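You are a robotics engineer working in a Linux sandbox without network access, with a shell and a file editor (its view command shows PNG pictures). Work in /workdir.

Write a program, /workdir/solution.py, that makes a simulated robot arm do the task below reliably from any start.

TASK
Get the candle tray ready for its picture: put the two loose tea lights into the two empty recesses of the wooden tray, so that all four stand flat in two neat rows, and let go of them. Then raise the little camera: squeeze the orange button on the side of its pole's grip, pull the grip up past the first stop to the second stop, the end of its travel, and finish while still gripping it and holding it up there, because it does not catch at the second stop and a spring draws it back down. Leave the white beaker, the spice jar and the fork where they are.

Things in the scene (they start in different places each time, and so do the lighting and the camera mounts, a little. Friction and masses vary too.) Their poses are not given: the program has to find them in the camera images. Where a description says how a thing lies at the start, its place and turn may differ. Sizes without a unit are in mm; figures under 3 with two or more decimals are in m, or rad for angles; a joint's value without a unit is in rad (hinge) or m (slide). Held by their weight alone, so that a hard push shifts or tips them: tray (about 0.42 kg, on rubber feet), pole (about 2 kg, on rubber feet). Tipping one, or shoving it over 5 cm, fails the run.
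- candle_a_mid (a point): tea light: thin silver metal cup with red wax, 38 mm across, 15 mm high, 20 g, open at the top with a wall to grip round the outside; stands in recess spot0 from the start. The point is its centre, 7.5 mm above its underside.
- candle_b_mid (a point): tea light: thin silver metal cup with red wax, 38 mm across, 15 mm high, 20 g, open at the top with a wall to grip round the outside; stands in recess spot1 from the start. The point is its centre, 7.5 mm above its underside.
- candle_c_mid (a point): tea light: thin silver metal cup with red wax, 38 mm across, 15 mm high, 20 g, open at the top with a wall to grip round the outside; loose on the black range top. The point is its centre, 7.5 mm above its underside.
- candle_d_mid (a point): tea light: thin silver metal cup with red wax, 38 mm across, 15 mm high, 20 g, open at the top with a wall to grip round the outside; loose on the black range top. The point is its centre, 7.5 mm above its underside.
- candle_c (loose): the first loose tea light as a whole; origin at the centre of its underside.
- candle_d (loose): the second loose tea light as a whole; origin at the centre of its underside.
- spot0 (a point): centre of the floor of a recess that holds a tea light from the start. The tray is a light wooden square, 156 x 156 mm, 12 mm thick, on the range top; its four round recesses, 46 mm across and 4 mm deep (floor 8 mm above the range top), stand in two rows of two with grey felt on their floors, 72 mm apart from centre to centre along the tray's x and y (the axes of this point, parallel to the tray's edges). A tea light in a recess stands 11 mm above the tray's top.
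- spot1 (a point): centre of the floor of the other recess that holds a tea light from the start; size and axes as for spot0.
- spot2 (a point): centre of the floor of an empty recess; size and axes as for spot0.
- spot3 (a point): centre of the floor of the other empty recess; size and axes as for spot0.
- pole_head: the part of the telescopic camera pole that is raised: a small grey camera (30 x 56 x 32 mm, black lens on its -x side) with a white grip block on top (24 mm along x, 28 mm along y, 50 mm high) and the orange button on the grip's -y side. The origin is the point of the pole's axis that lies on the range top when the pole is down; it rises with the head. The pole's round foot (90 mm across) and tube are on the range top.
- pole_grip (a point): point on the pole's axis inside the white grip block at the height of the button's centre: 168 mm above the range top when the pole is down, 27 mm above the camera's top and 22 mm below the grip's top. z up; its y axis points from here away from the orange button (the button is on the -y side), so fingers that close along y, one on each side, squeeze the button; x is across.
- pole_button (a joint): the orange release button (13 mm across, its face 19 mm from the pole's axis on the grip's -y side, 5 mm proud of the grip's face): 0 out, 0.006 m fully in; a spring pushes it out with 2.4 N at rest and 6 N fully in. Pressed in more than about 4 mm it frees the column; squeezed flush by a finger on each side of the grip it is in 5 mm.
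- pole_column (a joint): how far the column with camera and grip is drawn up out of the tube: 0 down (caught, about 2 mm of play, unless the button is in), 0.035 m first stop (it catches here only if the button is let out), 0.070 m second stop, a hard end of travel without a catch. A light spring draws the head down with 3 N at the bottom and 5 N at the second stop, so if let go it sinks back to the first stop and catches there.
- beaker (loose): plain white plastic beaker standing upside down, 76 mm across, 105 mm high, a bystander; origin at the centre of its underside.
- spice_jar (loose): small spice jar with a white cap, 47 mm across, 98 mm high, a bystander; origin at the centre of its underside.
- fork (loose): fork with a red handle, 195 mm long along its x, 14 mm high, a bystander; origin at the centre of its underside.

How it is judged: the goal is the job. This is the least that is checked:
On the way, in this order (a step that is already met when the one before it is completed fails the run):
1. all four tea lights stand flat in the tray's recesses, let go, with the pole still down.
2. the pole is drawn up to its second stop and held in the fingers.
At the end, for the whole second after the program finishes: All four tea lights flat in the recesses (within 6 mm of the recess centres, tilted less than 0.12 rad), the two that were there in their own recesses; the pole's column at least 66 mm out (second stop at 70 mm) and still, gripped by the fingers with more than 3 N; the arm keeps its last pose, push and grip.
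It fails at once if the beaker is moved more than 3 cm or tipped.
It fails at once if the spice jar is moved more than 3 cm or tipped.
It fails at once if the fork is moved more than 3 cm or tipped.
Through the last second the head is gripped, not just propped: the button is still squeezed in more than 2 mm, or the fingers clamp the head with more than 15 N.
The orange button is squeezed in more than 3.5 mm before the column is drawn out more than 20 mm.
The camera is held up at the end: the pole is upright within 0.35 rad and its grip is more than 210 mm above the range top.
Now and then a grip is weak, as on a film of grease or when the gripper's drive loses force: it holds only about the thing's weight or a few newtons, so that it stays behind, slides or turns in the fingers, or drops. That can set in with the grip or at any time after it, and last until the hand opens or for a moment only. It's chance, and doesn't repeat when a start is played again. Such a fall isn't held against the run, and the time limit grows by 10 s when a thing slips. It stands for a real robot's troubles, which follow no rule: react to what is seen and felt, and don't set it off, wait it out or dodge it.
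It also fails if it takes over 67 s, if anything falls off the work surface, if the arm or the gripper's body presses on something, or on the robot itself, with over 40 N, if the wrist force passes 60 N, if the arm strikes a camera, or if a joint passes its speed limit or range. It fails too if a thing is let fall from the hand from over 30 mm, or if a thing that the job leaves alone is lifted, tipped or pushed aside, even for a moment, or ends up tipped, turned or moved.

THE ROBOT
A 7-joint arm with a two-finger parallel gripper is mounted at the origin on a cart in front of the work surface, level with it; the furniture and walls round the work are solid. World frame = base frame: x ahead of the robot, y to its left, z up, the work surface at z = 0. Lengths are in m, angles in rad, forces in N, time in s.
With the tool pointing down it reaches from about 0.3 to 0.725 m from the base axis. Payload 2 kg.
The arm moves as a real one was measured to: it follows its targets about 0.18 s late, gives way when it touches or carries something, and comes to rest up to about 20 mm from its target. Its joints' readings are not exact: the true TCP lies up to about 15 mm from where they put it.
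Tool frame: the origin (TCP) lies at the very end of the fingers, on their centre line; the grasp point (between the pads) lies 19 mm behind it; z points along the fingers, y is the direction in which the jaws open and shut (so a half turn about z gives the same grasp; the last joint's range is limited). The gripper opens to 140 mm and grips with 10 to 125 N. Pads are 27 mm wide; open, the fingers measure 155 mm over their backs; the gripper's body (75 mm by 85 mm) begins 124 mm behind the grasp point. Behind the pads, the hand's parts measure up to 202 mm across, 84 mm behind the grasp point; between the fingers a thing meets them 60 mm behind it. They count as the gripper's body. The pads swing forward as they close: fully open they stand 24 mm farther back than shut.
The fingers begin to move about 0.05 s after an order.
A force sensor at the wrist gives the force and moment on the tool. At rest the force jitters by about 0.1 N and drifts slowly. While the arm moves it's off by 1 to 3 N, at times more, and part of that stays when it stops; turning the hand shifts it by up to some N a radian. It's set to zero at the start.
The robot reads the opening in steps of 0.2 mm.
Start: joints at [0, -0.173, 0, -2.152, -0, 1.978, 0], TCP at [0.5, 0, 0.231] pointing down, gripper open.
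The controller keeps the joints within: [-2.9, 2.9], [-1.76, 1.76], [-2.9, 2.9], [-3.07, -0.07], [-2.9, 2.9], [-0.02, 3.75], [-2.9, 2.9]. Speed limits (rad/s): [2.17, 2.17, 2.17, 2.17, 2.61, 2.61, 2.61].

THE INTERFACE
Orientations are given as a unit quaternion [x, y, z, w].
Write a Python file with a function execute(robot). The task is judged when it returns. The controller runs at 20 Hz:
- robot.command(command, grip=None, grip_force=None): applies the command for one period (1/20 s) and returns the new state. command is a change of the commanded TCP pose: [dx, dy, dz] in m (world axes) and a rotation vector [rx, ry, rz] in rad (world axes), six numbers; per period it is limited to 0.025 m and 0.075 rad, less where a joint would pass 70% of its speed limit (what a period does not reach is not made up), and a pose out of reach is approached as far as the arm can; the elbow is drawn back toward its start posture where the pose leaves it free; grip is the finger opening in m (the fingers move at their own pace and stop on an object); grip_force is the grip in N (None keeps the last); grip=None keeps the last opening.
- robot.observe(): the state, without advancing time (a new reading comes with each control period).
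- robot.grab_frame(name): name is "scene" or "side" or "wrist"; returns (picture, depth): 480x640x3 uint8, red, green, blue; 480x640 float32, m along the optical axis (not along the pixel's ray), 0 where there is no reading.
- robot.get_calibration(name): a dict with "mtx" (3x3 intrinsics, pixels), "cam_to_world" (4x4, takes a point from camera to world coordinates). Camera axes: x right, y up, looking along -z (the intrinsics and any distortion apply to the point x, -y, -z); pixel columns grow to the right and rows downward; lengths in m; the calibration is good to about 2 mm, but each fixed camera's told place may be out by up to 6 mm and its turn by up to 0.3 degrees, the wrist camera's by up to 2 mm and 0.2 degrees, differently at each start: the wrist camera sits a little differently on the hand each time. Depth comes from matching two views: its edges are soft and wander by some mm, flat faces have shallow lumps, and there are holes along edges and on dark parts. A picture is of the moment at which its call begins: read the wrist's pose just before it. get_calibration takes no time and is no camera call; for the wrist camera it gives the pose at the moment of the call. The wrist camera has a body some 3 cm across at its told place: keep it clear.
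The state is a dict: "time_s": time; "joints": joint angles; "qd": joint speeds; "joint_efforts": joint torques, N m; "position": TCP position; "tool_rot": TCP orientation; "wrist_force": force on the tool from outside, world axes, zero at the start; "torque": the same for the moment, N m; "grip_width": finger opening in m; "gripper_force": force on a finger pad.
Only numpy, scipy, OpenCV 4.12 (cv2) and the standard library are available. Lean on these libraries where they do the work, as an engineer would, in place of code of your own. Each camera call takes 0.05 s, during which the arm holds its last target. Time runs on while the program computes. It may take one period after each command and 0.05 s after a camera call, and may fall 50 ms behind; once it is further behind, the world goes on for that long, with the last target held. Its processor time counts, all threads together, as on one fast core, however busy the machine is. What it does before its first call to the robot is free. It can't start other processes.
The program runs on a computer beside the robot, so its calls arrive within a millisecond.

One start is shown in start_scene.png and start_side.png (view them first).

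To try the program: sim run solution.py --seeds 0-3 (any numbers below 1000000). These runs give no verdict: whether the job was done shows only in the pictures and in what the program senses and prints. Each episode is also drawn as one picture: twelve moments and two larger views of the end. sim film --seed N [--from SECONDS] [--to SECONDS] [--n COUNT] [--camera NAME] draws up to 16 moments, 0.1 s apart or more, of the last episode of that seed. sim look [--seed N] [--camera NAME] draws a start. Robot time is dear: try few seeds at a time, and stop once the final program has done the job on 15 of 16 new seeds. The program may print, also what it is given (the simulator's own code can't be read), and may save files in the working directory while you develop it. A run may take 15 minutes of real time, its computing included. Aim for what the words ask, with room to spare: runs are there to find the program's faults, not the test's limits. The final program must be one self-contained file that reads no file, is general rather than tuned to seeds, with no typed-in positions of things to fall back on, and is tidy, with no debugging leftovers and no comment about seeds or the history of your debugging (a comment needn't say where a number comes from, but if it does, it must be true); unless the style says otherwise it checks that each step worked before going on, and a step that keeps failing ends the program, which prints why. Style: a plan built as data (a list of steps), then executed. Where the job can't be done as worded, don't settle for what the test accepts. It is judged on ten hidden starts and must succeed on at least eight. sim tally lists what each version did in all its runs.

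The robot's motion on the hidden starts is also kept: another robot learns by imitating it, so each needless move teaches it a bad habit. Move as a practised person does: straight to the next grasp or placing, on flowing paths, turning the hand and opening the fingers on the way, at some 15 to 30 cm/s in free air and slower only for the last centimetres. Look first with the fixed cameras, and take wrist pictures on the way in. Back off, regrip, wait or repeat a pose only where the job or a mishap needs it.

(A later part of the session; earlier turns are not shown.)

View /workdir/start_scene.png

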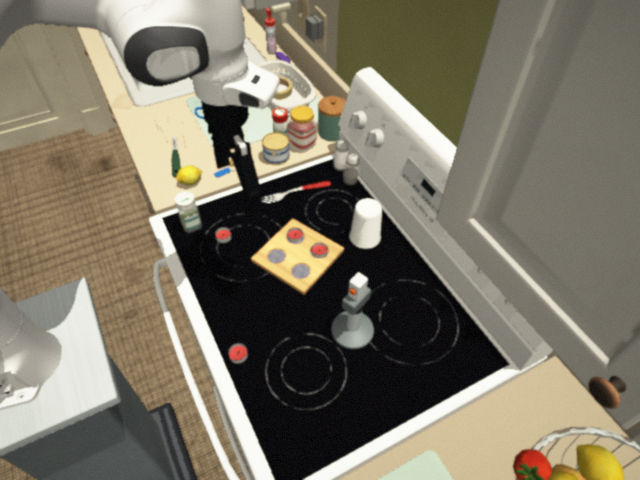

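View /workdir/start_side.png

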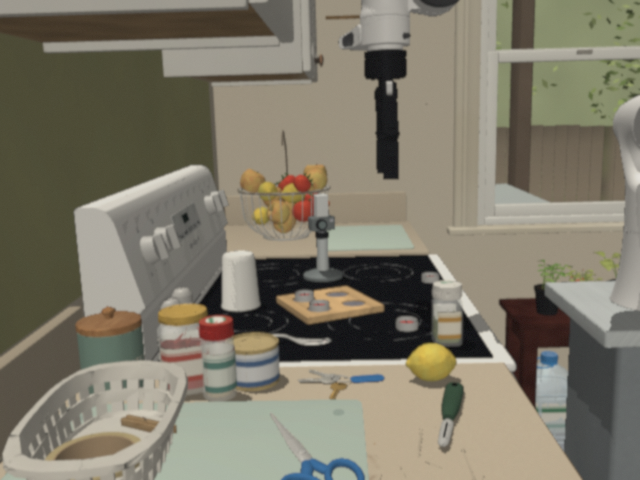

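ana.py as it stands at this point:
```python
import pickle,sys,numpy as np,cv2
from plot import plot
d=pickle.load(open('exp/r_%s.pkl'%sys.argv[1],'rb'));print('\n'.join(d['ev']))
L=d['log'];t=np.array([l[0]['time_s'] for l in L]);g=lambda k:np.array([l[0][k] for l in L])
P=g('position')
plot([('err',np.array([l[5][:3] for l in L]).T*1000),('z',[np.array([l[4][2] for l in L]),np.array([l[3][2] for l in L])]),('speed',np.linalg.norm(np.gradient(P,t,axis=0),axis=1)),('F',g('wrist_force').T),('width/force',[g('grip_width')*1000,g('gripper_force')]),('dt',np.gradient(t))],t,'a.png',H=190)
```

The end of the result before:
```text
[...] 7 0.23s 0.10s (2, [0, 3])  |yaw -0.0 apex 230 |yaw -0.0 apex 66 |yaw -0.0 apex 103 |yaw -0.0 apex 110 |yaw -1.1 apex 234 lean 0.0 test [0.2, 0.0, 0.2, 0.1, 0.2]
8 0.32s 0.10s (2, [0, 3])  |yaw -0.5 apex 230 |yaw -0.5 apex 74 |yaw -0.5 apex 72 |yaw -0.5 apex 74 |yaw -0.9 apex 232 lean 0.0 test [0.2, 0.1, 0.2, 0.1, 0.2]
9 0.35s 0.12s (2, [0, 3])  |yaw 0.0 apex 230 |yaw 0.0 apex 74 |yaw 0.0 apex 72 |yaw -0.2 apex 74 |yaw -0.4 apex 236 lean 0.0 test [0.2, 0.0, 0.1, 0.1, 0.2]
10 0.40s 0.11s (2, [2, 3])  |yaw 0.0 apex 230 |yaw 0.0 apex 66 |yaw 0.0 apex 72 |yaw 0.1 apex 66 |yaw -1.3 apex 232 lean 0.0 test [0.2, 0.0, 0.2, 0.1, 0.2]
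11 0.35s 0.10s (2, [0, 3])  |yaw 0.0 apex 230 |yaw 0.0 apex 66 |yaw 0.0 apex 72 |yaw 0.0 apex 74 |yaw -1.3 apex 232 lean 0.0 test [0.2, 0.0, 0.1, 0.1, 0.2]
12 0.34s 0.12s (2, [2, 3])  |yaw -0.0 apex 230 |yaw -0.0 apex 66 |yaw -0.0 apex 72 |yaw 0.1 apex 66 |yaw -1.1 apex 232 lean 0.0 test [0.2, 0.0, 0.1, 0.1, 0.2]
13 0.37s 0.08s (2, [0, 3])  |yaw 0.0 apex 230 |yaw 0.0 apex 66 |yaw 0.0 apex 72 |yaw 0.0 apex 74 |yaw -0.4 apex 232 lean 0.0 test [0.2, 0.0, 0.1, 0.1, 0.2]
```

```bash
cd /workdir; rm exp/r_*; (cat dev.py; echo "Job.best_lean=lambda s,g:0.3") > devf.py; sim run devf.py --seeds 24; (cat dev.py; cat <<'E'
POLE_TIP_DEPTH=0.013
_r=Job.recover_pole
def _rp(self):
    global POLE_TIP_DEPTH
    POLE_TIP_DEPTH=0.038;_r(self)
Job.recover_pole=_rp
E
) > devf.py; sim run devf.py --seeds 25;  for f in exp/r_*; do t=${f#exp/r_}; echo == $t; python3 ana.py ${t%.pkl} | sed -n '/grip_pole/,$p' | cut -c1-100; cp a.png a_${t%.pkl}.png; L="$L a_${t%.pkl}.png"; done; python3 -c "
import cv2,sys,numpy as np
cv2.imwrite('a.png',np.vstack([cv2.imread(f)[:760] for f in sys.argv[1:]]))" $L; ls -t pics | head -3
```

View /workdir/a.png

```text
seed 24: ran (16.19 s, 0.19 s of it while the program computed)
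  peaks (forces smoothed over 0.04 s; joint_speed as a share of its limit): {'wrist_N': 13.05, 'joint_speed': 0.37}
  printed:
    Done: four tea lights stand in the tray and the camera is held at the second stop.
    tag 565_286 end 14.83 sight [ 0.  -1.2]
seed 24 drawn, picture: /workdir/pics/film_37_24.png
1 run
seed 25: ran (16.82 s, 0.22 s of it while the program computed)
  peaks (forces smoothed over 0.04 s; joint_speed as a share of its limit): {'wrist_N': 12.05, 'joint_speed': 0.35}
  printed:
    Failed to grip the pole and squeeze its button: the fingers are 25.8 mm apart, not squeezing the button.
    Done: four tea lights stand in the tray and the camera is held at the second stop.
    tag 577_360 end 15.45 sight [ 0.  -1.1]
seed 25 drawn, picture: /workdir/pics/film_38_25.png
1 run
== 565_286.pkl
9.88 grip_pole 
9.88 travel [  656.1  -295.6   151.  -1172.5]
9.88   plan_path apex 238 len 431 (18 ms)
11.43   find_pole [ 652.5 -285.8] yaw -65.0 top 190.0 (22 ms)
11.68   find_pole [ 652.2 -286.9] yaw -64.5 top 190.1 (17 ms)
11.98   find_pole [ 652.3 -287. ] yaw -65.1 top 190.2 (23 ms)
12.73   arrived off [ 0.1 -0.5  1.4  1.8] at [  653.5  -287.    153.6 -1135. ]
13.08 raise_pole 
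== 577_360.pkl
9.00 grip_pole 
9.00 travel [  557.1  -367.2   178.3 -1298.1]
9.00   plan_path apex 233 len 364 (19 ms)
10.60   find_pole [ 548.  -361.6] yaw -74.5 top 191.0 (23 ms)
10.85   find_pole [ 548.1 -361.2] yaw -74.9 top 190.9 (23 ms)
11.15   find_pole [ 547.7 -361.2] yaw -74.5 top 191.0 (21 ms)
11.75   arrived off [ 0.5 -0.3  1.4  1.4] at [  549.3  -361.2   179.4 -1299.6]
12.10 FAIL grip_pole the fingers are 25.8 mm apart, not squeezing the button
12.10 recover_pole 
12.60   find_pole [ 548.3 -361. ] yaw -74.6 top 190.9 (35 ms)
12.60 grip_pole 
12.60 travel [  549.3  -360.7   152.9 -1301.2]
12.60   plan_path apex 178 len 25 (3 ms)
12.70   find_pole [ 548.2 -360.8] yaw -74.2 top 190.9 (30 ms)
13.35   arrived off [0.8 0.6 1.5 1.3] at [  550.   -359.9   154.4 -1293.8]
13.70 raise_pole 
film_38_25.png
film_37_24.png
film_36_23.png
```

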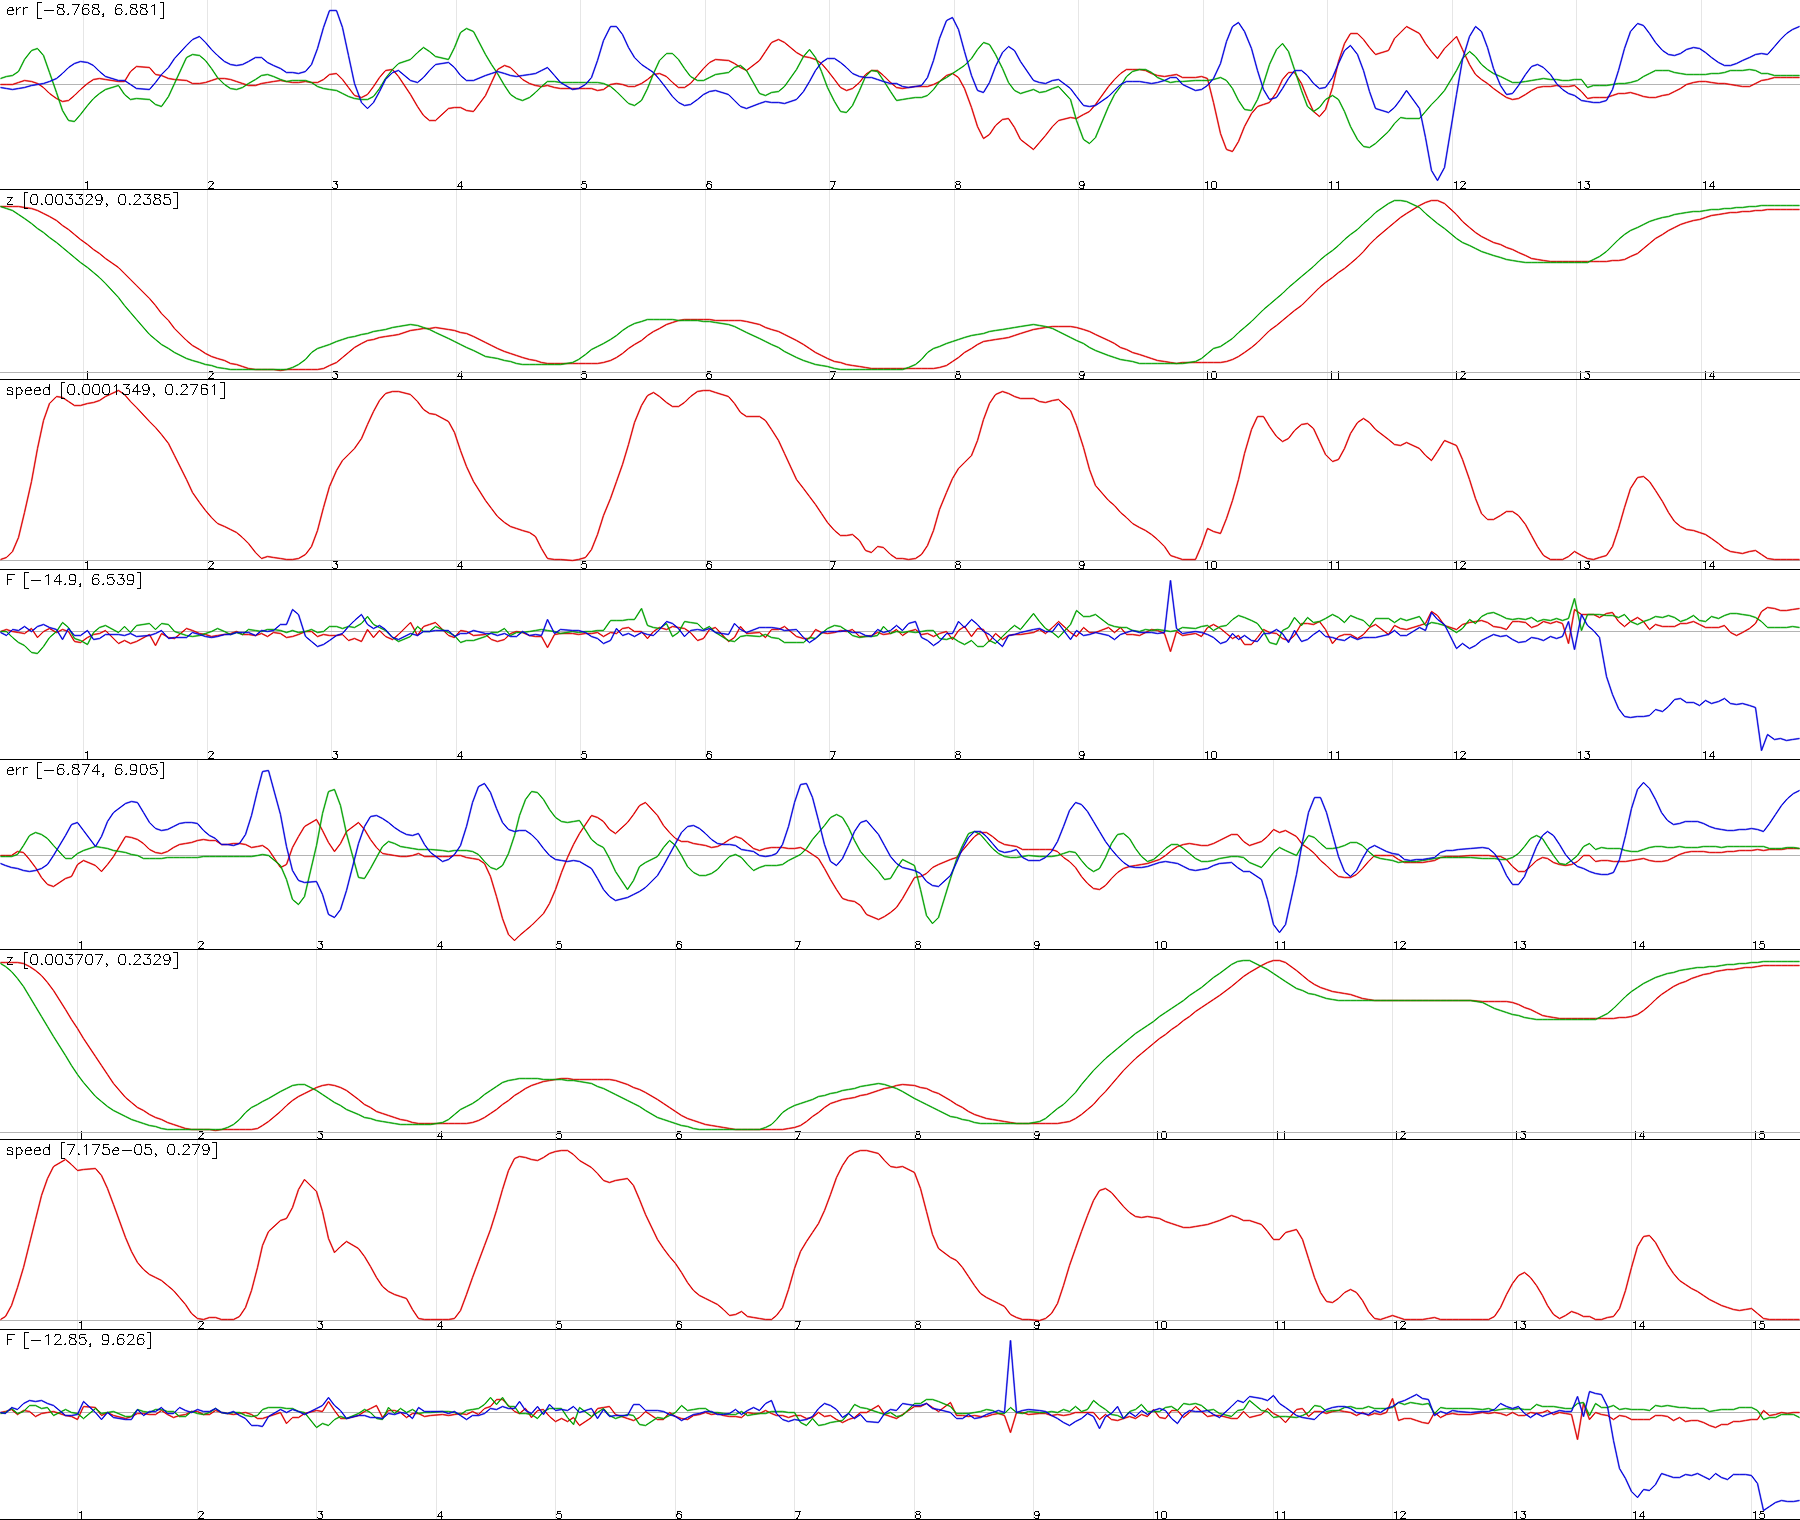

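View /workdir/pics/film_37_24.png

```bash
cd /workdir; python3 - <<'E'
import pickle,glob,numpy as np
for f in glob.glob('exp/r_*'):
    L=pickle.load(open(f,'rb'))['log'];a=np.array([(l[0]['grip_width']*1000,l[0]['gripper_force']) for l in L]);a=a[a[:,1]>15];print(np.unique(a[:,0].round(1)),a[:,1].min(),a[:,1].max())
E
wc -l solution.py; cat part3.py
```

```bash
cd /workdir; cat part2.py
```

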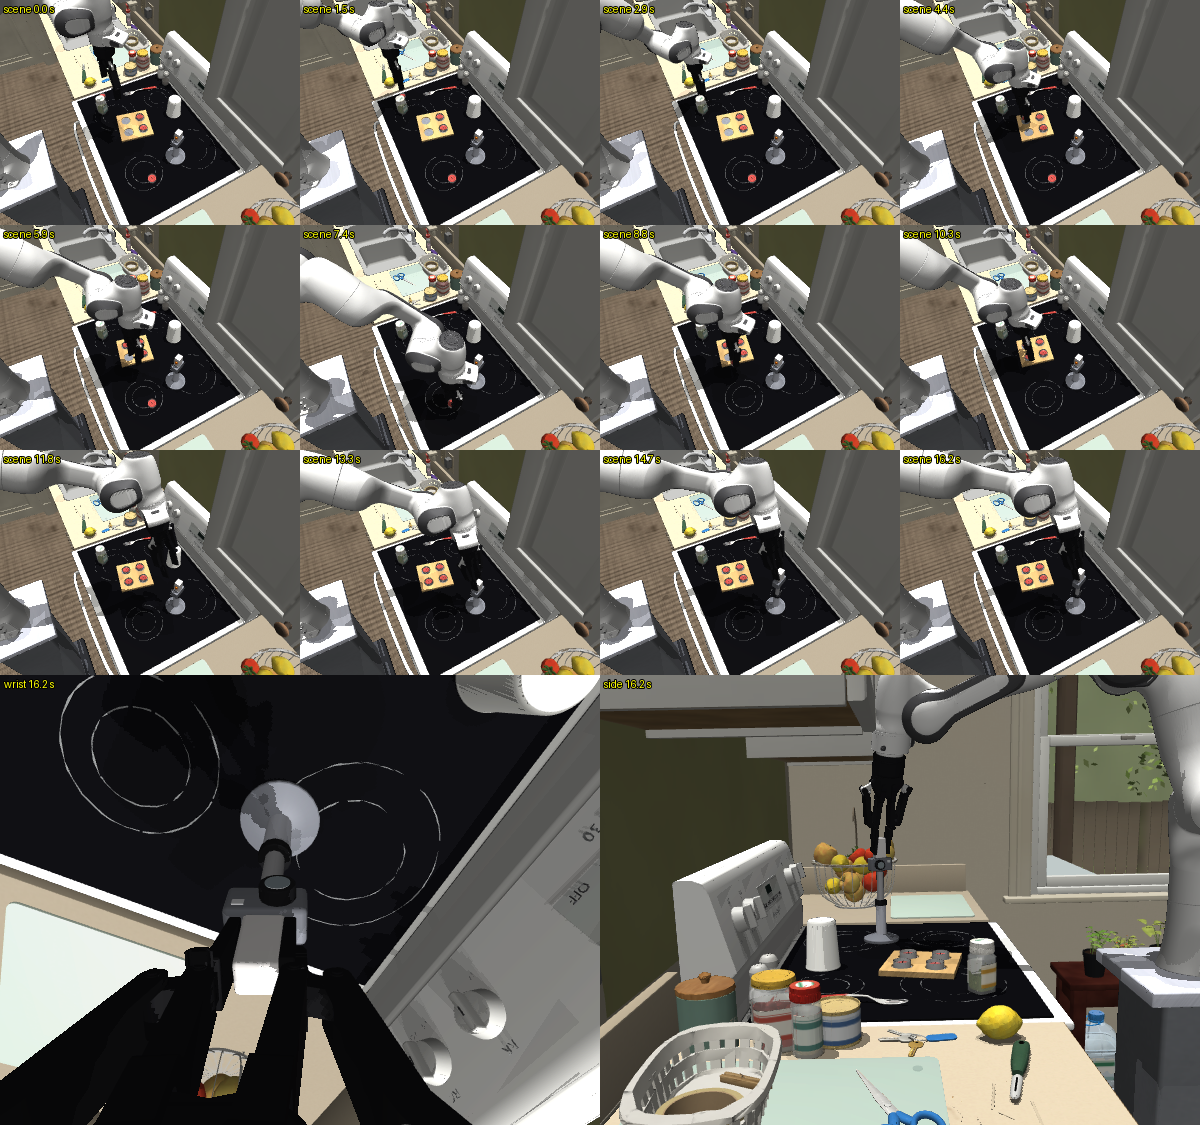

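```text
[25.8 26.7 26.9 35.8] 19.60655378708367 40.562866777181625
[26.6 26.7 35.9] 19.60730078792949 40.06552018225193
1161 solution.py


# ------------------------------------------------------------------ the job

class Job:
    """What is known of the scene, and the actions that the plan is made of."""

    def __init__(self, robot):
        self.robot, self.arm = robot, Arm(robot)
        self.obstacles = Obstacles()
        self.range_top = self.tray = self.pole = self.camera = None
        self.fixed_offset = np.zeros(2)   # from the fixed cameras' places to the arm's
        self.sight_error = np.zeros(2)    # of the wrist camera, along and across the hand
        self.filled, self.loose = set(), []
        self.counted = 0                  # tea lights found so far
        self.last_place = self.arm.pose[:2]   # where a missing tea light was last known to be
        self.recess = None                # where the tea light in the hand is to go
        self.on_pole = self.raised = False
        self.unloaded = 0.0               # upward wrist force read before gripping the pole

    # -- looking

    def survey(self):
        """Find the tray, the pole and the tea lights, and map what is in the way."""
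        scene, side, wrist = View(self.robot, "scene"), View(self.robot, "side"), self.arm.look()
        self.camera = (wrist.eye - wrist.tcp)[:2] @ turn(wrist.yaw)
        outline = cv2.convexHull(scene.floor.astype(np.float32))[:, 0]
        woods = list(blobs(tray_wood(scene, scene.window(outline, [TRAY_TOP])), 300))
        if woods:
            middle = scene.on_plane(*max(woods, key=lambda b: len(b[0])), TRAY_TOP).mean(0)
            self.tray = find_tray(scene, middle, 0.04, np.arange(15) * np.pi / 30)
        if self.tray is None:
            raise StepFailed("the tray is not to be seen")
        closer = find_tray(wrist, self.tray[:2], 0.035, [self.tray[2]])
        if closer is not None:
            self.fixed_offset, self.tray = closer[:2] - self.tray[:2], closer
        scene.shift(self.fixed_offset)
        side.shift(self.fixed_offset)
        centre, size, degrees = cv2.minAreaRect(scene.floor.astype(np.float32))
        self.range_top = (np.array([*centre, np.radians(degrees)]), np.array(size) / 2)

        scores = [wax_score(scene, xy) + wax_score(wrist, xy) for xy in recess_places(self.tray)]
        self.filled = set(np.argsort(scores)[2:].tolist())
        self.loose = [c for c in self.candles_in([wrist, scene]) if box_distance(c.xy, self.tray, TRAY_HALF) > 0]
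        for view in (side, scene, wrist):
            self.obstacles.add(view)
        self.paint_known()
        self.pole = self.spot_pole(scene) or self.spot_pole(wrist)
        if self.pole is None:
            raise StepFailed("the pole is not to be seen")

    def spot_pole(self, view):
        """The pole is the only thing within reach on the range top that is as high as its grip."""
        points = view.points(*view.pixels(2))
        tall = (abs(points[:, 2] - GRIP_TOP + 0.015) < 0.02) & (length(points[:, :2]) < 0.76)
        places = points[tall & ~on_robot(view, points) & (box_distance(points[:, :2], *self.range_top) < 0), :2]
        return find_pole(view, np.median(places, axis=0), 0.02) if len(places) > 10 else None

    def candles_in(self, views):
        """The tea lights on the range top, each as the first view that shows it has it."""
        candles = []
        for view in views:
            region = np.ones(view.depth.shape, np.uint8)
            candles += [c for c in find_candles(view, region)
                        if c.base < 0.035 and box_distance(c.xy, *self.range_top) < 0.03
                        and all(length(c.xy - other.xy) > 0.025 for other in candles)]
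        return candles

    def paint_known(self):
        """Put the tray and the tea lights into the height map at their true sizes."""
        self.obstacles.paint(box_corners(self.tray, TRAY_HALF + 0.004), TRAY_TOP)
        for i in self.filled:
            self.obstacles.paint(circle(recess_places(self.tray)[i], CANDLE_RADIUS), RECESS_FLOOR + CANDLE_HEIGHT)
        for candle in self.loose:
            self.obstacles.paint(circle(candle.xy, CANDLE_RADIUS), candle.base + CANDLE_HEIGHT)

    def take_stock(self, candle):
        """Count a tea light as seated if it is plainly flat in a recess, or else as loose."""
        gaps = length(recess_places(self.tray) - candle.xy)
        recess = int(gaps.argmin())
        if recess in self.filled and gaps[recess] < 0.025 and candle.base < TRAY_TOP + 0.004:
            return
        self.loose = [c for c in self.loose if length(c.xy - candle.xy) > 0.025]
        if candle.close_up and gaps[recess] < 0.005 and candle.base < RECESS_FLOOR + 0.0008:
            self.filled.add(recess)
        else:
            self.loose.append(candle)

    def look_round(self):
        """Look for tea lights that have been hidden so far, or have got away."""
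        wrist, scene = self.arm.look(), View(self.robot, "scene")
        scene.shift(self.fixed_offset)
        tray = find_tray(wrist, self.tray[:2], 0.02, [self.tray[2]])
        self.tray = self.tray if tray is None else tray
        for candle in self.candles_in([wrist, scene]):
            self.take_stock(candle)
        self.paint_known()

    # -- moving

    def best_yaw(self, place, opening, choices=None, near=None):
        """The yaw with the least turning that keeps the hand clear of things at a place."""
        near = self.arm.target[3] if near is None else near
        yaws = near + np.arange(-30, 31) * np.pi / 30 if choices is None else choices
        yaws = yaws[abs(yaws - np.arctan2(place[1], place[0])) < 2.5]   # the last joint's range
        poses = np.c_[np.tile(place, (len(yaws), 1)), yaws]
        lack = self.obstacles.shortfall(poses, hand_shape(opening, self.camera), 0.018, -0.006)
        return yaws[np.argmin(abs(yaws - near) + 0.5 * abs(wrap(self.pole.yaw - yaws, np.pi)) + 8e3 * lack)]

    def best_lean(self, grasp):
        """The least lean of the hand that keeps the wrist clear overhead while the pole is raised."""
        raised = grasp + [0, 0, GRIP_TOP + COLUMN_TRAVEL + 0.015 - self.pole.top, 0]

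        def cost(lean):
            shape = hand_shape(POLE_OPENING, self.camera, lean)
            return abs(lean) + 3e3 * self.obstacles.shortfall(raised[None], shape, 0.025, 0.0)[0]

        return min(np.arange(-3, 4) * 0.1, key=cost)

    def lift_toward(self, goal, clear):
        """How far to go straight up so that the fingertips are at the height `clear` or more."""
        away = goal - self.arm.target
        astride = length(away[:2]) < 0.008 and abs(away[3]) < 0.15 and self.recess is None
        return 0.0 if astride or self.arm.target[2] > clear + 0.02 else max(clear - self.arm.target[2], 0.018)

    def travel(self, goal, lift, drop=0.0, look=None, gate=0.0, tolerance=0.005):
        """Move the hand to a goal along a clear arch; returns how far off it ends.

        `look(view, goal)` corrects the goal from the wrist pictures taken on the way in, or gives
        None. The hand passes the height `gate` above the goal only if it is on course within
        `tolerance`, and stops early if it touches down on something.
        """
        arm, carrying = self.arm, self.recess is not None
        shape = hand_shape(2 * CANDLE_RADIUS if carrying else arm.opening, self.camera, arm.lean, carrying)
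        bounds = self.range_top if carrying else None
        path, run, limit = speed_profile(plan_path(self.obstacles, shape, arm.target, goal, lift, drop, bounds))
        looks = [gate + d for d in LOOK_DISTANCES] if look else []
        planned, shift, sighted = goal, np.zeros(4), not look
        gone = speed = waited = touch = 0.0
        while True:
            dt, left = arm.interval() if gone else PERIOD, run[-1] - gone
            to_shift = goal - planned - shift
            allowed = tolerance * (1 + waited)
            on_course = sighted and length(arm.error[:2] + to_shift[:2]) < allowed and abs(to_shift[3]) < 0.1
            speed = min(speed + ACCELERATION * dt, np.interp(gone, run, limit))
            if not on_course and (left > gate - 0.001 or not sighted):
                speed = min(speed, 8 * max(left - gate, 0))
            gone = min(gone + speed * dt, run[-1])
            waited += dt * (speed < 0.01 or left == 0)
            if gone >= lift:
                shift += (0.4 * to_shift).clip(-0.6 * TURN_SPEED * dt, 0.6 * TURN_SPEED * dt)
            due = bool(looks) and gone >= lift and left < looks[0]
            arm.follow([np.interp(gone, run, column) for column in path.T] + shift, look_next=due)

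            if carrying and not self.holds_candle():
                arm.brake()
                raise StepFailed("the tea light slipped out of the fingers")
            jolt = arm.force - arm.usual_force
            landing = left < drop and arm.pose[2] - goal[2] < max(gate + 0.01, 0.02)
            touch = touch + jolt[2] if landing and jolt[2] > 3 else 0.0
            if touch > 7:
                arm.target[2] = arm.pose[2]
                return arm.pose - goal
            if length(jolt) > 12:
                arm.target = arm.pose
                raise StepFailed("the hand ran into something")
            if due:
                looks = [d for d in looks if d < left - 0.02]
                better = look(arm.look(), goal)
                if better is not None:
                    goal, sighted = better, len(looks) <= 1
                elif not looks and not sighted:
                    looks = [gate + 0.005]
            off = arm.pose - goal
            if left == 0 and sighted and length(off[:2]) < allowed and abs(off[2]) < 0.0012 * (1 + 2 * waited):
                return off
            if waited > 1.2:
                raise StepFailed("the hand could not line up" if sighted else "the goal is not where it was seen")

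    def holds_candle(self):
        return abs(self.arm.width - 2 * CANDLE_RADIUS) < 0.005

    def squeeze(self, width, force):
        """Close the fingers on a thing of this width, slowly for the last millimetres."""
        arm = self.arm
        arm.grip_force = force
        for opening in width + np.array([0.010, 0.005, 0.0, -0.005]):
            arm.opening = opening
            arm.follow(arm.target, yielding=True)
        arm.opening = 0.0
        for _ in range(8):
            before = arm.width
            arm.follow(arm.target, yielding=True)
            if abs(arm.width - before) < 0.0003 and arm.state["gripper_force"] > 0.5 * force:
                break

    # -- the tea lights

    def missing(self):
        """Whether the tea light that is needed next, or one that was found before, is out of sight."""
        wanted = min(4, max(self.counted, len(self.filled) + 1))
        return len(self.filled) + len(self.loose) < wanted

    def search(self):
        """Look for a missing tea light from where the hand is, then from higher up."""
        self.look_round()
        for xy in (self.last_place, self.tray[:2] + [0, 0.13], self.tray[:2] - [0, 0.13]):
            if not self.missing():
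                return
            place = np.array([*xy, GRIP_TOP + 0.04])
            goal = np.r_[place, self.best_yaw(place, CANDLE_OPENING)]
            self.travel(goal, self.lift_toward(goal, LOW_CLEAR))
            self.look_round()
        if self.missing():
            raise StepFailed("a tea light is nowhere to be seen with its wax up")

    def next_pair(self):
        """The loose tea light and the empty recess that make the shortest way through the job."""
        places = recess_places(self.tray)
        empty = [i for i in range(4) if i not in self.filled]

        def way(order):
            stops = [xy for candle, recess in zip(*order) for xy in (candle.xy, places[recess])]
            off_tray = box_distance(stops[0], self.tray, TRAY_HALF) > 0   # one that lies on it comes first
            return off_tray, length(np.diff([self.arm.target[:2], *stops, self.pole.xy], axis=0)).sum()

        candles, recesses = min(product(permutations(self.loose), permutations(empty)), key=way)
        return candles[0], recesses[0]

    def pick_candle(self):
        arm = self.arm
        arm.opening = CANDLE_OPENING
        if self.missing():
            self.search()
            return
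        self.counted = len(self.filled) + len(self.loose)
        candle, recess = self.next_pair()
        self.loose = [c for c in self.loose if c is not candle]
        self.last_place = candle.xy

        def grasp(near):
            self.paint_known()
            self.obstacles.paint(circle(candle.xy, CANDLE_RADIUS + 0.007), 0.0)
            place = np.array([*candle.xy, max(candle.base, 0) + CANDLE_TIP_HEIGHT])
            yaw = self.best_yaw(place, CANDLE_OPENING, near=near)
            return np.r_[place[:2] - turn(yaw) @ self.sight_error, place[2], yaw]

        def look(view, goal):
            nonlocal candle
            seen = candle_near(view, candle.xy, 0.025, candle.base)
            if seen is None:
                return None
            candle = seen
            if length(view.tcp - goal[:3]) > 0.07:
                self.obstacles.add(view)
                return grasp(goal[3])
            return np.r_[candle.xy - turn(goal[3]) @ self.sight_error,
                         max(candle.base, 0) + CANDLE_TIP_HEIGHT, goal[3]]

        goal = grasp(arm.target[3])
        off = self.travel(goal, self.lift_toward(goal, LOW_CLEAR), 0.03, look, gate=0.012)
        if off[2] > 0.006:
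            raise StepFailed("the fingers landed on something beside the tea light")
        self.squeeze(2 * CANDLE_RADIUS, CANDLE_FORCE)
        if not self.holds_candle():
            raise StepFailed(f"the fingers closed to {arm.width * 1000:.0f} mm, not on the tea light")
        if arm.state["gripper_force"] < 0.4 * CANDLE_FORCE:
            raise StepFailed("the fingers have too little force on the tea light")
        self.recess = recess

    def place_candle(self):
        arm, recess = self.arm, self.recess
        in_hand, hang = np.zeros(2), CANDLE_TIP_HEIGHT   # its place in the hand, and under the TCP

        def over_recess(yaw):
            return np.r_[recess_places(self.tray)[recess] - turn(yaw) @ in_hand, RECESS_FLOOR + hang - 0.0008, yaw]

        def look(view, goal):
            nonlocal in_hand, hang
            held = candle_near(view, view.tcp[:2], 0.015, view.tcp[2] - hang)
            if held is not None and view.tcp[2] - held.base < CANDLE_HEIGHT:
                in_hand, hang = (held.xy - view.tcp[:2]) @ turn(view.yaw), view.tcp[2] - held.base
                self.sight_error[1] = np.clip(in_hand[1], -0.003, 0.003)   # the fingers centre it
            tray = find_tray(view, self.tray[:2], 0.015, [self.tray[2]])
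            if tray is None:
                return None
            self.tray = tray
            return over_recess(goal[3])

        goal = over_recess(self.best_yaw(over_recess(0)[:3], CANDLE_OPENING))
        off = self.travel(goal, self.lift_toward(goal, LOW_CLEAR), 0.025, look, gate=0.005, tolerance=0.002)
        if off[2] > 0.02:
            raise StepFailed("something is in the way above the recess")
        self.let_go()
        candle = candle_near(arm.look(), arm.pose[:2], 0.03, RECESS_FLOOR)
        if candle is not None:
            self.take_stock(candle)
            self.paint_known()
        if recess not in self.filled:
            raise StepFailed("the tea light does not stand flat in its recess")

    def let_go(self):
        self.arm.opening, self.recess, self.last_place = CANDLE_OPENING, None, self.arm.pose[:2]
        self.arm.open_fingers()

    def recover_candle(self):
        """Stop and, unless the tea light is still held, open the fingers and see where it is."""
        held = self.recess is not None and self.holds_candle()
        if not held:
            self.let_go()
        self.arm.stay(0.15, yielding=True)
        if not held:
            self.look_round()

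    # -- the pole

    def grip_pole(self):
        arm = self.arm
        arm.opening = POLE_OPENING

        def grasp(near):
            place = np.array([*self.pole.xy, self.pole.top - POLE_TIP_DEPTH])
            yaw = near + wrap(self.pole.yaw - near, np.pi)
            return np.r_[place[:2] - turn(yaw) @ self.sight_error, place[2], yaw]

        def look(view, goal):
            pole = find_pole(view, self.pole.xy, 0.02, self.pole.yaw)
            if pole is None:
                return None
            self.pole = pole
            return grasp(goal[3])

        goal = grasp(arm.target[3])
        goal = grasp(self.best_yaw(goal[:3], POLE_OPENING, goal[3] + np.pi * np.array([-1, 0, 1])))
        arm.lean = self.best_lean(goal)
        beside = length((goal - arm.target)[:2]) < 0.05
        lift = self.lift_toward(goal, self.pole.top + 0.01 if beside else LOW_CLEAR)
        off = self.travel(goal, lift, POLE_TIP_DEPTH + 0.017, look, gate=POLE_TIP_DEPTH, tolerance=0.006)
        if off[2] > 0.006:
            raise StepFailed("the fingers landed on the pole's head")
        self.unloaded = arm.usual_force[2]
        self.squeeze(2 * GRIP_HALF[1] + 0.005, POLE_FORCE)
        self.check_button()
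        self.on_pole = True

    def check_button(self):
        """With the button flush, the fingers stand the grip's own width apart."""
        if abs(self.arm.width - 2 * GRIP_HALF[1]) > 0.0015:
            raise StepFailed(f"the fingers are {self.arm.width * 1000:.1f} mm apart, not squeezing the button")
        if self.arm.state["gripper_force"] < 0.4 * POLE_FORCE:
            raise StepFailed("the fingers have too little force on the grip")

    def raise_pole(self):
        """Pull up until the end stop is felt, then see that the head is up and firmly held."""
        arm = self.arm
        start, to_go = arm.pose, GRIP_TOP + COLUMN_TRAVEL - self.pole.top
        gone = speed = 0.0
        pulls = []
        while True:
            speed = min(speed + ACCELERATION * PERIOD, 0.16, 0.015 + 3 * max(to_go - gone, 0))
            gone += speed * PERIOD
            arm.load = min(arm.load + 2, POLE_LOAD)
            arm.follow(start + [0, 0, gone, 0])
            self.check_button()
            risen, pull = arm.pose[2] - start[2], self.unloaded - arm.force[2]
            if risen > 0.008 and max([pull, *pulls[-1:]]) < 0.4 * POLE_LOAD:
                raise StepFailed("the head does not come along: the grip slides in the fingers")
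            if risen < to_go - 0.004:
                if min([pull, *pulls[-1:]]) > 2 * POLE_LOAD:
                    raise StepFailed("the column is caught short of the second stop")
                pulls.append(pull)
            elif pull > np.median(pulls[-6:]) + STOP_PULL:
                break
            if gone > to_go + 0.025:
                raise StepFailed("the end stop was not felt where it should be")
        arm.stay(0.3, yielding=True)
        view = arm.look()
        top = grip_top(view, *head_pixels(view, view.tcp[:2], 0.0))
        self.check_button()
        if top is None or top < GRIP_TOP + COLUMN_TRAVEL - 0.003:
            raise StepFailed("the head is not at the second stop")
        if top - view.tcp[2] < POLE_TIP_DEPTH - 0.007:
            raise StepFailed("the fingers have slid up the grip")
        if self.unloaded - arm.force[2] < 0.6 * POLE_LOAD:
            raise StepFailed("the fingers no longer bear the head")
        self.raised = True

    def recover_pole(self):
        """Bring the head down until the pole carries it, let go and see where it is."""
        arm = self.arm
        carried = self.on_pole and arm.width > GRIP_HALF[1] and arm.force[2] < self.unloaded - 2
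        arm.load = POLE_LOAD / 2 if carried else 0.0
        arm.target = arm.pose
        arm.stay(0.15, yielding=True)
        lowest = GRIP_TOP - POLE_TIP_DEPTH
        while carried and arm.pose[2] > lowest + 0.003 and arm.target[2] > lowest - 0.02:
            arm.follow(arm.target - [0, 0, 0.004, 0])
            carried = arm.force[2] < self.unloaded + 3
        arm.target, arm.load = arm.pose, 0.0
        self.on_pole, arm.opening = False, POLE_OPENING
        arm.open_fingers()
        arm.stay(0.1, yielding=True)
        self.pole = find_pole(arm.look(), self.pole.xy, 0.03, self.pole.yaw) or self.pole


# ------------------------------------------------------------------ the plan

@dataclass
class Step:
    name: str
    act: Callable
    done: Callable
    recover: Callable = lambda: None


def make_plan(job):
    plan = [Step("survey the range top", job.survey, lambda: job.pole is not None)]
    for count, which in ((3, "first"), (4, "second")):
        plan += [Step(f"pick up the {which} tea light", job.pick_candle,
                      lambda n=count: len(job.filled) >= n or job.recess is not None, job.recover_candle),
                 Step(f"set the {which} tea light in its recess", job.place_candle,
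                      lambda n=count: len(job.filled) >= n, job.recover_candle)]
    return plan + [Step("grip the pole and squeeze its button", job.grip_pole, lambda: job.on_pole, job.recover_pole),
                   Step("draw the pole up to its second stop", job.raise_pole, lambda: job.raised, job.recover_pole)]


def run_plan(plan):
    """Carry out the first step that is not done, until all are or one has failed too often."""
    failures = Counter()
    while step := next((s for s in plan if not s.done()), None):
        try:
            step.act()
        except StepFailed as why:
            failures[step.name] += 1
            print(f"Failed to {step.name}: {why}.")
            with suppress(StepFailed):
                step.recover()
            if failures[step.name] == MAX_TRIES:
                print(f"Giving up: could not {step.name} in {MAX_TRIES} tries.")
                return
    print("Done: four tea lights stand in the tray and the camera is held at the second stop.")


def execute(robot):
    run_plan(make_plan(Job(robot)))
```

```text


# ------------------------------------------------------------------ free space and paths

def without_specks(mask):
    joined = cv2.morphologyEx(mask.astype(np.uint8), cv2.MORPH_CLOSE, np.ones((3, 3), np.uint8))
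    _, labels, stats, _ = cv2.connectedComponentsWithStats(joined)
    return (joined > 0) & (stats[:, cv2.CC_STAT_AREA] >= 10)[labels]


class Obstacles:
    """Height map of what stands round the arm, and of what hangs over it."""

    CELL, ORIGIN, SHAPE = 0.004, np.array([0.2, -0.7]), (175, 350)
    LEVELS = np.r_[0.0, 0.0175, 0.027, np.arange(0.04, 0.29, 0.015)]
    OVERHEAD_LEVELS = np.arange(0.40, 0.76, 0.025)
    # The least height that counts, on bright and on dark things.
    NOISE = {"wrist": (0.0, 0.005), "scene": (0.0, 0.012), "side": (0.035, 0.035)}

    def __init__(self):
        self.height = np.zeros(self.SHAPE, np.float32)
        self.overhead = np.full(self.SHAPE, np.inf, np.float32)
        self._distances = {}

    def _cells(self, xy):
        index = ((xy - self.ORIGIN) / self.CELL).astype(int)
        return index[..., 0].clip(0, self.SHAPE[0] - 1), index[..., 1].clip(0, self.SHAPE[1] - 1)

    def add(self, view):
        """Take in a picture."""
        u, v = view.pixels(2 if view.name != "wrist" else 3)
        jump = cv2.morphologyEx(view.depth, cv2.MORPH_GRADIENT, np.ones((3, 3), np.uint8))
        sound = (view.depth[v, u] > 0) & (jump[v, u] < 0.025 * view.depth[v, u])
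        u, v = u[sound], v[sound]
        points = view.points(u, v)
        keep = ~on_robot(view, points) & (length(points[:, :2]) < 0.9) & (points[:, 0] > self.ORIGIN[0]) & (points[:, 2] > -0.02)
        u, v, points = u[keep], v[keep], points[keep]
        z = points[:, 2]
        hanging = z > 0.35
        np.minimum.at(self.overhead, self._cells(points[hanging, :2]), z[hanging].astype(np.float32))
        # Flat things such as the fork's tines show better as bright patches than by their height.
        size = int(0.005 * view.mtx[0, 0] / np.median(view.depth[v, u])) * 2 + 1
        bright = cv2.blur((view.rgb[..., 0] > 85).astype(np.float32), (size, size))[v, u] > 0.4
        z = np.where(z > np.where(bright, *self.NOISE[view.name]), np.maximum(z, 0.01), 0)
        seen = np.full(self.SHAPE, -1.0, np.float32)
        np.maximum.at(seen, self._cells(points[~hanging, :2]), z[~hanging].astype(np.float32))
        if view.name == "wrist":   # its view of low things is the best there is
            self.height[(seen >= 0) & (self.height < 0.03)] = 0
        self.height = np.maximum(self.height, seen)
        self._distances.clear()

    def paint(self, outline, height):
        """Set the height within a convex outline, unless something tall stands there."""
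        mask = np.zeros(self.SHAPE, np.uint8)
        cv2.fillConvexPoly(mask, np.stack(self._cells(outline)[::-1], -1).astype(np.int32), 1)
        self.height[(mask > 0) & (self.height < 0.045)] = height
        self._distances.clear()

    def _room(self, levels, xy, overhead=False):
        """Sideways distance from places to whatever reaches past the level given for each."""
        rows, columns = self._cells(xy)
        room = np.empty(levels.shape)
        for level in np.unique(levels):
            if (level, overhead) not in self._distances:
                if overhead:
                    blocked = self.overhead < self.OVERHEAD_LEVELS[level]
                else:
                    blocked = self.height > self.LEVELS[max(level, 1)]
                    if level == 0:
                        blocked |= without_specks(self.height > 0)
                self._distances[level, overhead] = cv2.distanceTransform(np.uint8(~blocked), cv2.DIST_L2, 3)
            chosen = levels == level
            room[chosen] = self._distances[level, overhead][rows[chosen], columns[chosen]]
        return self.CELL * (room - 0.5)

    def shortfall(self, poses, shape, margin, headroom):
        """Sum of squares of what the hand lacks of a sideways margin, for each pose.

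        Whatever comes within `headroom` of the underside of a part counts as being beside it.
        """
        x, y, z, yaw = np.moveaxis(poses, -1, 0)[..., None]
        c, s = np.cos(yaw), np.sin(yaw)
        lack = 0.0
        for discs, overhead in zip(shape, (False, True)):
            ahead, left, radius, up = discs.T
            centres = np.stack([x + c * ahead - s * left, y + s * ahead + c * left], -1)
            if overhead:
                levels = np.searchsorted(self.OVERHEAD_LEVELS[:-1], z + up)
            else:
                levels = np.searchsorted(self.LEVELS, z + up - np.asarray(headroom)[..., None]).clip(1) - 1
            room = self._room(levels, centres, overhead) - radius
            lack += (np.maximum(np.asarray(margin)[..., None] - room, 0) ** 2).sum(-1)
        return lack


def hand_shape(opening, camera, lean=0.0, carrying=False):
    """Level discs [ahead, left, radius, up] from the TCP that cover the hand from below and above.

    The lower set takes in the camera's line of sight, the upper set the wrist and the lug on it.
    """
    lower = [[0, 0, 0.03, 0.075], [*camera, 0.03, 0.195],
             [*(0.35 * camera), 0.012, 0.08], [*(0.7 * camera), 0.02, 0.17]]
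    for side in (-1, 1):
        lower += [[x, side * (opening / 2 + 0.004), 0.006, 0.0] for x in (-0.009, 0.009)]
        lower += [[0, side * (opening / 2 + 0.015), 0.022, 0.06], [0, side * 0.035, 0.04, 0.115]]
    if carrying:
        lower.append([0, 0, CANDLE_RADIUS, -CANDLE_TIP_HEIGHT])
    upper = [[0, 0, 0.047, up] for up in (0.23, 0.32, 0.41)] + [[0.042, -0.042, 0.035, 0.27], [*camera, 0.025, 0.245]]
    shape = np.array(lower), np.array(upper)
    for discs in shape:
        discs[:, [0, 3]] = discs[:, [0, 3]] @ turn(lean).T
    return shape


def arch_basis(samples):
    return BSpline.design_matrix(np.linspace(0, 7, samples), np.r_[0, 0, 0:8, 7, 7].astype(float), 2).toarray()


def plan_path(obstacles, shape, start, goal, lift, drop, bounds=None):
    """The shortest clear arch that leaves straight up by `lift` and comes straight down by `drop`.

    If `bounds` is given, as a rectangle's pose and half sizes, the arch keeps well within it.
    """
    span = goal[:2] - start[:2]
    if not lift and length(span) < 0.012:
        share = np.linspace(0, 1, 60)
        path = start + ease(2 * share)[:, None] * (goal - start)
        path[:, 2] = start[2] + share * (goal[2] - start[2])
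        return path
    aside = turn(np.pi / 2) @ span / max(length(span), 1e-6)
    leave, arrive = start[2] + 1.3 * lift, goal[2] + 1.3 * drop
    heights = np.array([0.075, 0.11, 0.15, 0.20, 0.25, 0.29])
    firsts = np.r_[leave + 0.5 * lift, heights[heights > (leave + 0.02 if lift else 0.1)]]
    lasts = np.r_[arrive + 0.025, heights[heights > arrive + 0.045]]
    first, last, lean, bow = (a.ravel() for a in np.meshgrid(
        firsts, lasts, [0.0, 0.2], [0, 0.05, -0.05, 0.11, -0.11, 0.18, -0.18]))
    zero = np.zeros_like(first)
    along = np.c_[zero, zero, zero, lean, zero + 0.5, 1 - lean, zero + 1, zero + 1, zero + 1]
    across = bow[:, None] * [0, 0, 0, 0.6, 1, 0.6, 0, 0, 0]
    z = np.c_[zero + start[2], zero + start[2] + 0.7 * lift, zero + leave, first, (first + last) / 2, last,
              zero + arrive, zero + goal[2] + 0.7 * drop, zero + goal[2]]
    controls = np.dstack([start[:2] + along[..., None] * span + across[..., None] * aside, z])

    def poses(controls, samples):
        points = arch_basis(samples) @ controls
        run = np.cumsum(length(np.diff(points, axis=-2, prepend=points[..., :1, :])), -1)
        share = ease((run - lift) / np.maximum(run[..., -1:] - lift - drop, 1e-3))
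        return np.concatenate([points, (start[3] + share * (goal[3] - start[3]))[..., None]], -1), run

    paths, runs = poses(controls, 36)
    cost, tested = runs[:, -1].copy(), np.zeros(len(runs), bool)
    while not tested[cost.argmin()]:
        batch = np.argsort(np.where(tested, np.inf, cost))[:24]
        batch = batch[~tested[batch]]
        xy = paths[batch, :, :2]
        from_ends = np.minimum(length(xy - start[:2]), length(xy - goal[:2]))
        lack = obstacles.shortfall(paths[batch], shape, np.minimum(0.008 + 0.5 * from_ends, 0.03),
                                   np.minimum(0.7 * from_ends, 0.025))
        if bounds:
            lack += 0.05 * np.maximum(box_distance(xy, *bounds) + 0.04, 0) ** 2
        cost[batch] += 2e4 * (lack * (from_ends > 0.002) * np.gradient(runs[batch], axis=1)).sum(1)
        tested[batch] = True
    return poses(controls[cost.argmin()], 120)[0]


def speed_profile(path):
    """The distinct poses of a path, the distance along it (turning counted in) and the speed at each."""
    weights = [1, 1, 1, SPEED / TURN_SPEED]
    path = path[np.r_[True, length(np.diff(path, axis=0) * weights) > 1e-6]]
    run = np.r_[0, np.cumsum(length(np.diff(path, axis=0) * weights))]
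    speed = np.minimum(SPEED, LANDING_SPEED + 2.6 * (run[-1] - run))
    if len(path) > 2:
        bend = length(np.gradient(np.gradient(path[:, :3], run, axis=0), run, axis=0))
        speed = np.minimum(speed, np.maximum(np.sqrt(ACCELERATION / (bend + 1e-6)), 0.1))
    closing = run > max(run[-1] - 0.1, run[-1] / 2)
    speed[closing] = np.minimum.accumulate(speed[closing])
    for i in range(len(run) - 2, -1, -1):
        speed[i] = min(speed[i], np.sqrt(speed[i + 1] ** 2 + 2 * ACCELERATION * (run[i + 1] - run[i])))
    return path, run, speed


# ------------------------------------------------------------------ the arm

LINKS = ((0, 0.333, 0), (0, 0, -1), (0, 0.316, 1), (0.0825, 0, 1),   # a, d and twist in quarter turns
         (-0.0825, 0.384, -1), (0, 0, 1), (0.088, 0, 1))
TO_FLANGE, TO_TCP = 0.107, 0.351
JOINT_STIFFNESS = np.array([40, 30, 50, 25, 35, 25, 10])
FLANGE_STIFFNESS = np.array([400, 400, 400, 15, 15, 15])
JOINT_FRICTION = np.array([0.6, 1.0, 0.75, 0.95, 0.9, 0.75, 0.48])   # N m


def jacobians(joints):
    """The arm's Jacobians at the flange and at the TCP."""
    rot, origin, axes, origins = np.eye(3), np.zeros(3), [], []
    for (a, d, twist), angle in zip(LINKS, joints):
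        origin = origin + a * rot[:, 0]
        rot = rot.copy()
        rot[:, 1:] = rot[:, 1:] @ turn(twist * np.pi / 2)
        rot[:, :2] = rot[:, :2] @ turn(angle)
        origin = origin + d * rot[:, 2]
        axes.append(rot[:, 2])
        origins.append(origin)
    return [np.hstack([np.cross(axes, origin + reach * rot[:, 2] - np.array(origins)), axes]).T
            for reach in (TO_FLANGE, TO_TCP)]


class Arm:
    """Makes the hand follow levelled poses in spite of the arm's lag, friction and joint errors.

    Inside, a pose is six numbers as the robot reads them: position, tilt about x and y, and yaw.
    The arm acts like a damped spring drawn toward its command, so the command runs ahead of the
    wanted motion by what damping, inertia and friction take; light feedback does the rest.
    """

    SMOOTHING, DELAY, DRAG, INERTIA = 0.06, 0.08, 0.10, 0.008   # s, s, s, s^2
    GAIN = np.array([0.5, 0.5, 0.5, 0.0, 0.0, 0.2])
    DAMPING = np.array([0.075, 0.075, 0.075, 0.0, 0.0, 0.0])
    INTEGRAL = np.array([1.5, 1.5, 1.5, 0.7, 0.7, 1.5])
    CATCH_UP, CREEP = 4.0, 0.014   # 1/s; joint speed at which most of the friction is made up
    DOWN = Rotation.from_rotvec([np.pi, 0, 0])

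    def __init__(self, robot):
        self.robot, self.state = robot, robot.observe()
        self.opening, self.grip_force = self.state["grip_width"], CANDLE_FORCE
        self.levelling = np.zeros(3)   # tilt about the radial and tangential axes, and rise
        self.measured_levelling = np.zeros(3)
        self.reading = self._read(0.0)
        self.commanded = self.reading.copy()
        self.smoothed = [self.reading.copy(), self.reading.copy()]
        self.history = [(self.state["time_s"] - PERIOD, self.reading.copy())]
        self.error, self.push, self.friction = np.zeros(6), np.zeros(6), np.zeros(7)
        self.target, self.load = self.pose, 0.0   # the load pulls the hand down
        self.lean, self.leant = 0.0, 0.0          # of the hand, backward about its jaws' axis
        self.usual_force = self.force

    @property
    def force(self):
        return np.array(self.state["wrist_force"])

    @property
    def width(self):
        return self.state["grip_width"]

    @property
    def pose(self):
        return self.reading[[0, 1, 2, 5]] + [0, 0, self.levelling[2], 0]

    def _read(self, last_yaw):
        axes = Rotation.from_quat(self.state["tool_rot"]).as_matrix()
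        yaw = last_yaw + wrap(np.arctan2(axes[1, 0], axes[0, 0]) - last_yaw, 2 * np.pi)
        return np.array([*self.state["position"], axes[1, 2], -axes[0, 2], yaw])

    def _rotation(self, pose):
        return Rotation.from_rotvec([pose[3], pose[4], 0]) * Rotation.from_rotvec([0, 0, pose[5]]) * self.DOWN

    def _take(self, state):
        self.state = state
        self.reading = self._read(self.reading[5])

    def look(self):
        """Take a wrist picture; the range top in it tells how the arm's readings are tilted."""
        view = View(self.robot, "wrist")
        self.measured_levelling = np.r_[view.tilt[:2] @ turn(np.arctan2(view.tcp[1], view.tcp[0])), view.rise]
        return view

    def interval(self):
        """Time since the last command was given."""
        return float(np.clip(self.robot.observe()["time_s"] - self.history[-1][0], PERIOD, 3 * PERIOD))

    def _effort_offset(self, twist, flange, tcp):
        """How far the command must run ahead to bear the load and move the hand with this twist."""
        speeds = self.state["qd"] + np.linalg.pinv(tcp) @ (twist - tcp @ self.state["qd"])
        self.friction += 0.7 * (JOINT_FRICTION * np.tanh(speeds / self.CREEP) - self.friction)
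        stiffness = np.diag(JOINT_STIFFNESS) + flange.T * FLANGE_STIFFNESS @ flange
        return tcp @ np.linalg.solve(stiffness, self.friction + tcp[2] * self.load)

    def follow(self, pose, yielding=False, look_next=False):
        """Head for a pose for one period. A yielding arm does not fight what holds it off."""
        dt = self.interval()
        self._take(self.robot.observe())
        now = self.state["time_s"]
        self.target = np.array(pose)
        self.levelling += 0.25 * (self.measured_levelling - self.levelling)
        tilt = turn(np.arctan2(pose[1], pose[0])) @ self.levelling[:2]
        self.leant += np.clip(self.lean - self.leant, -0.3 * dt, 0.3 * dt)
        tilt += turn(pose[3]) @ [0, self.leant]
        aim = np.array([pose[0], pose[1], pose[2] - self.levelling[2], -tilt[0], -tilt[1], pose[3]])

        first, wanted = self.smoothed
        before = (first - wanted) / self.SMOOTHING
        first += (aim - first) * dt / (dt + self.SMOOTHING)
        wanted += (first - wanted) * dt / (dt + self.SMOOTHING)
        velocity = (first - wanted) / self.SMOOTHING
        acceleration = (velocity - before) / dt
        self.history = self.history[-4:] + [(now, wanted.copy())]
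        times, poses = zip(*self.history)
        error = np.array([np.interp(now - self.DELAY - PERIOD, times, p) for p in np.transpose(poses)]) - self.reading

        # A picture holds the command for a second period, so aim at the middle of the two.
        command = wanted + (self.DRAG + look_next * PERIOD / 2) * velocity + self.INERTIA * acceleration
        flange, tcp = jacobians(self.state["joints"])
        if yielding:
            command += self._effort_offset(velocity, flange, tcp) + self.push
        else:
            calm = 1 / (1 + (length(velocity[:3]) / 0.06) ** 2)
            self.push = (self.push + calm * self.INTEGRAL * PERIOD * error).clip(-0.04, 0.04)
            command += self._effort_offset(velocity + 0.05 * acceleration + self.CATCH_UP * error, flange, tcp)
            command += self.push + self.GAIN * error + self.DAMPING * (error - self.error) / dt
        self.error = error
        step = command - self.commanded
        step[3:] /= max(1, length(step[3:]) / 0.073)
        step /= max(1, length(step[:3]) / 0.024, abs(np.linalg.pinv(tcp) @ step).max() / 0.068)
        spin = self._rotation(self.commanded + step) * self._rotation(self.commanded).inv()
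        self.commanded = self.commanded + step
        self.usual_force = self.usual_force + 0.1 * (self.force - self.usual_force)
        self._take(self.robot.command([*step[:3], *spin.as_rotvec()], grip=self.opening, grip_force=self.grip_force))

    def stay(self, seconds, yielding=False):
        for _ in range(round(seconds / PERIOD)):
            self.follow(self.target, yielding)

    def brake(self):
        """Cut a move short, without turning back or sinking any further."""
        self.target = (self.target + self.pose) / 2
        self.target[2] = max(self.target[2], self.pose[2])

    def open_fingers(self):
        """Wait for the fingers to reach the opening asked for."""
        for _ in range(12):
            self.follow(self.target, yielding=True)
            if self.width > self.opening - 0.003:
                break
```

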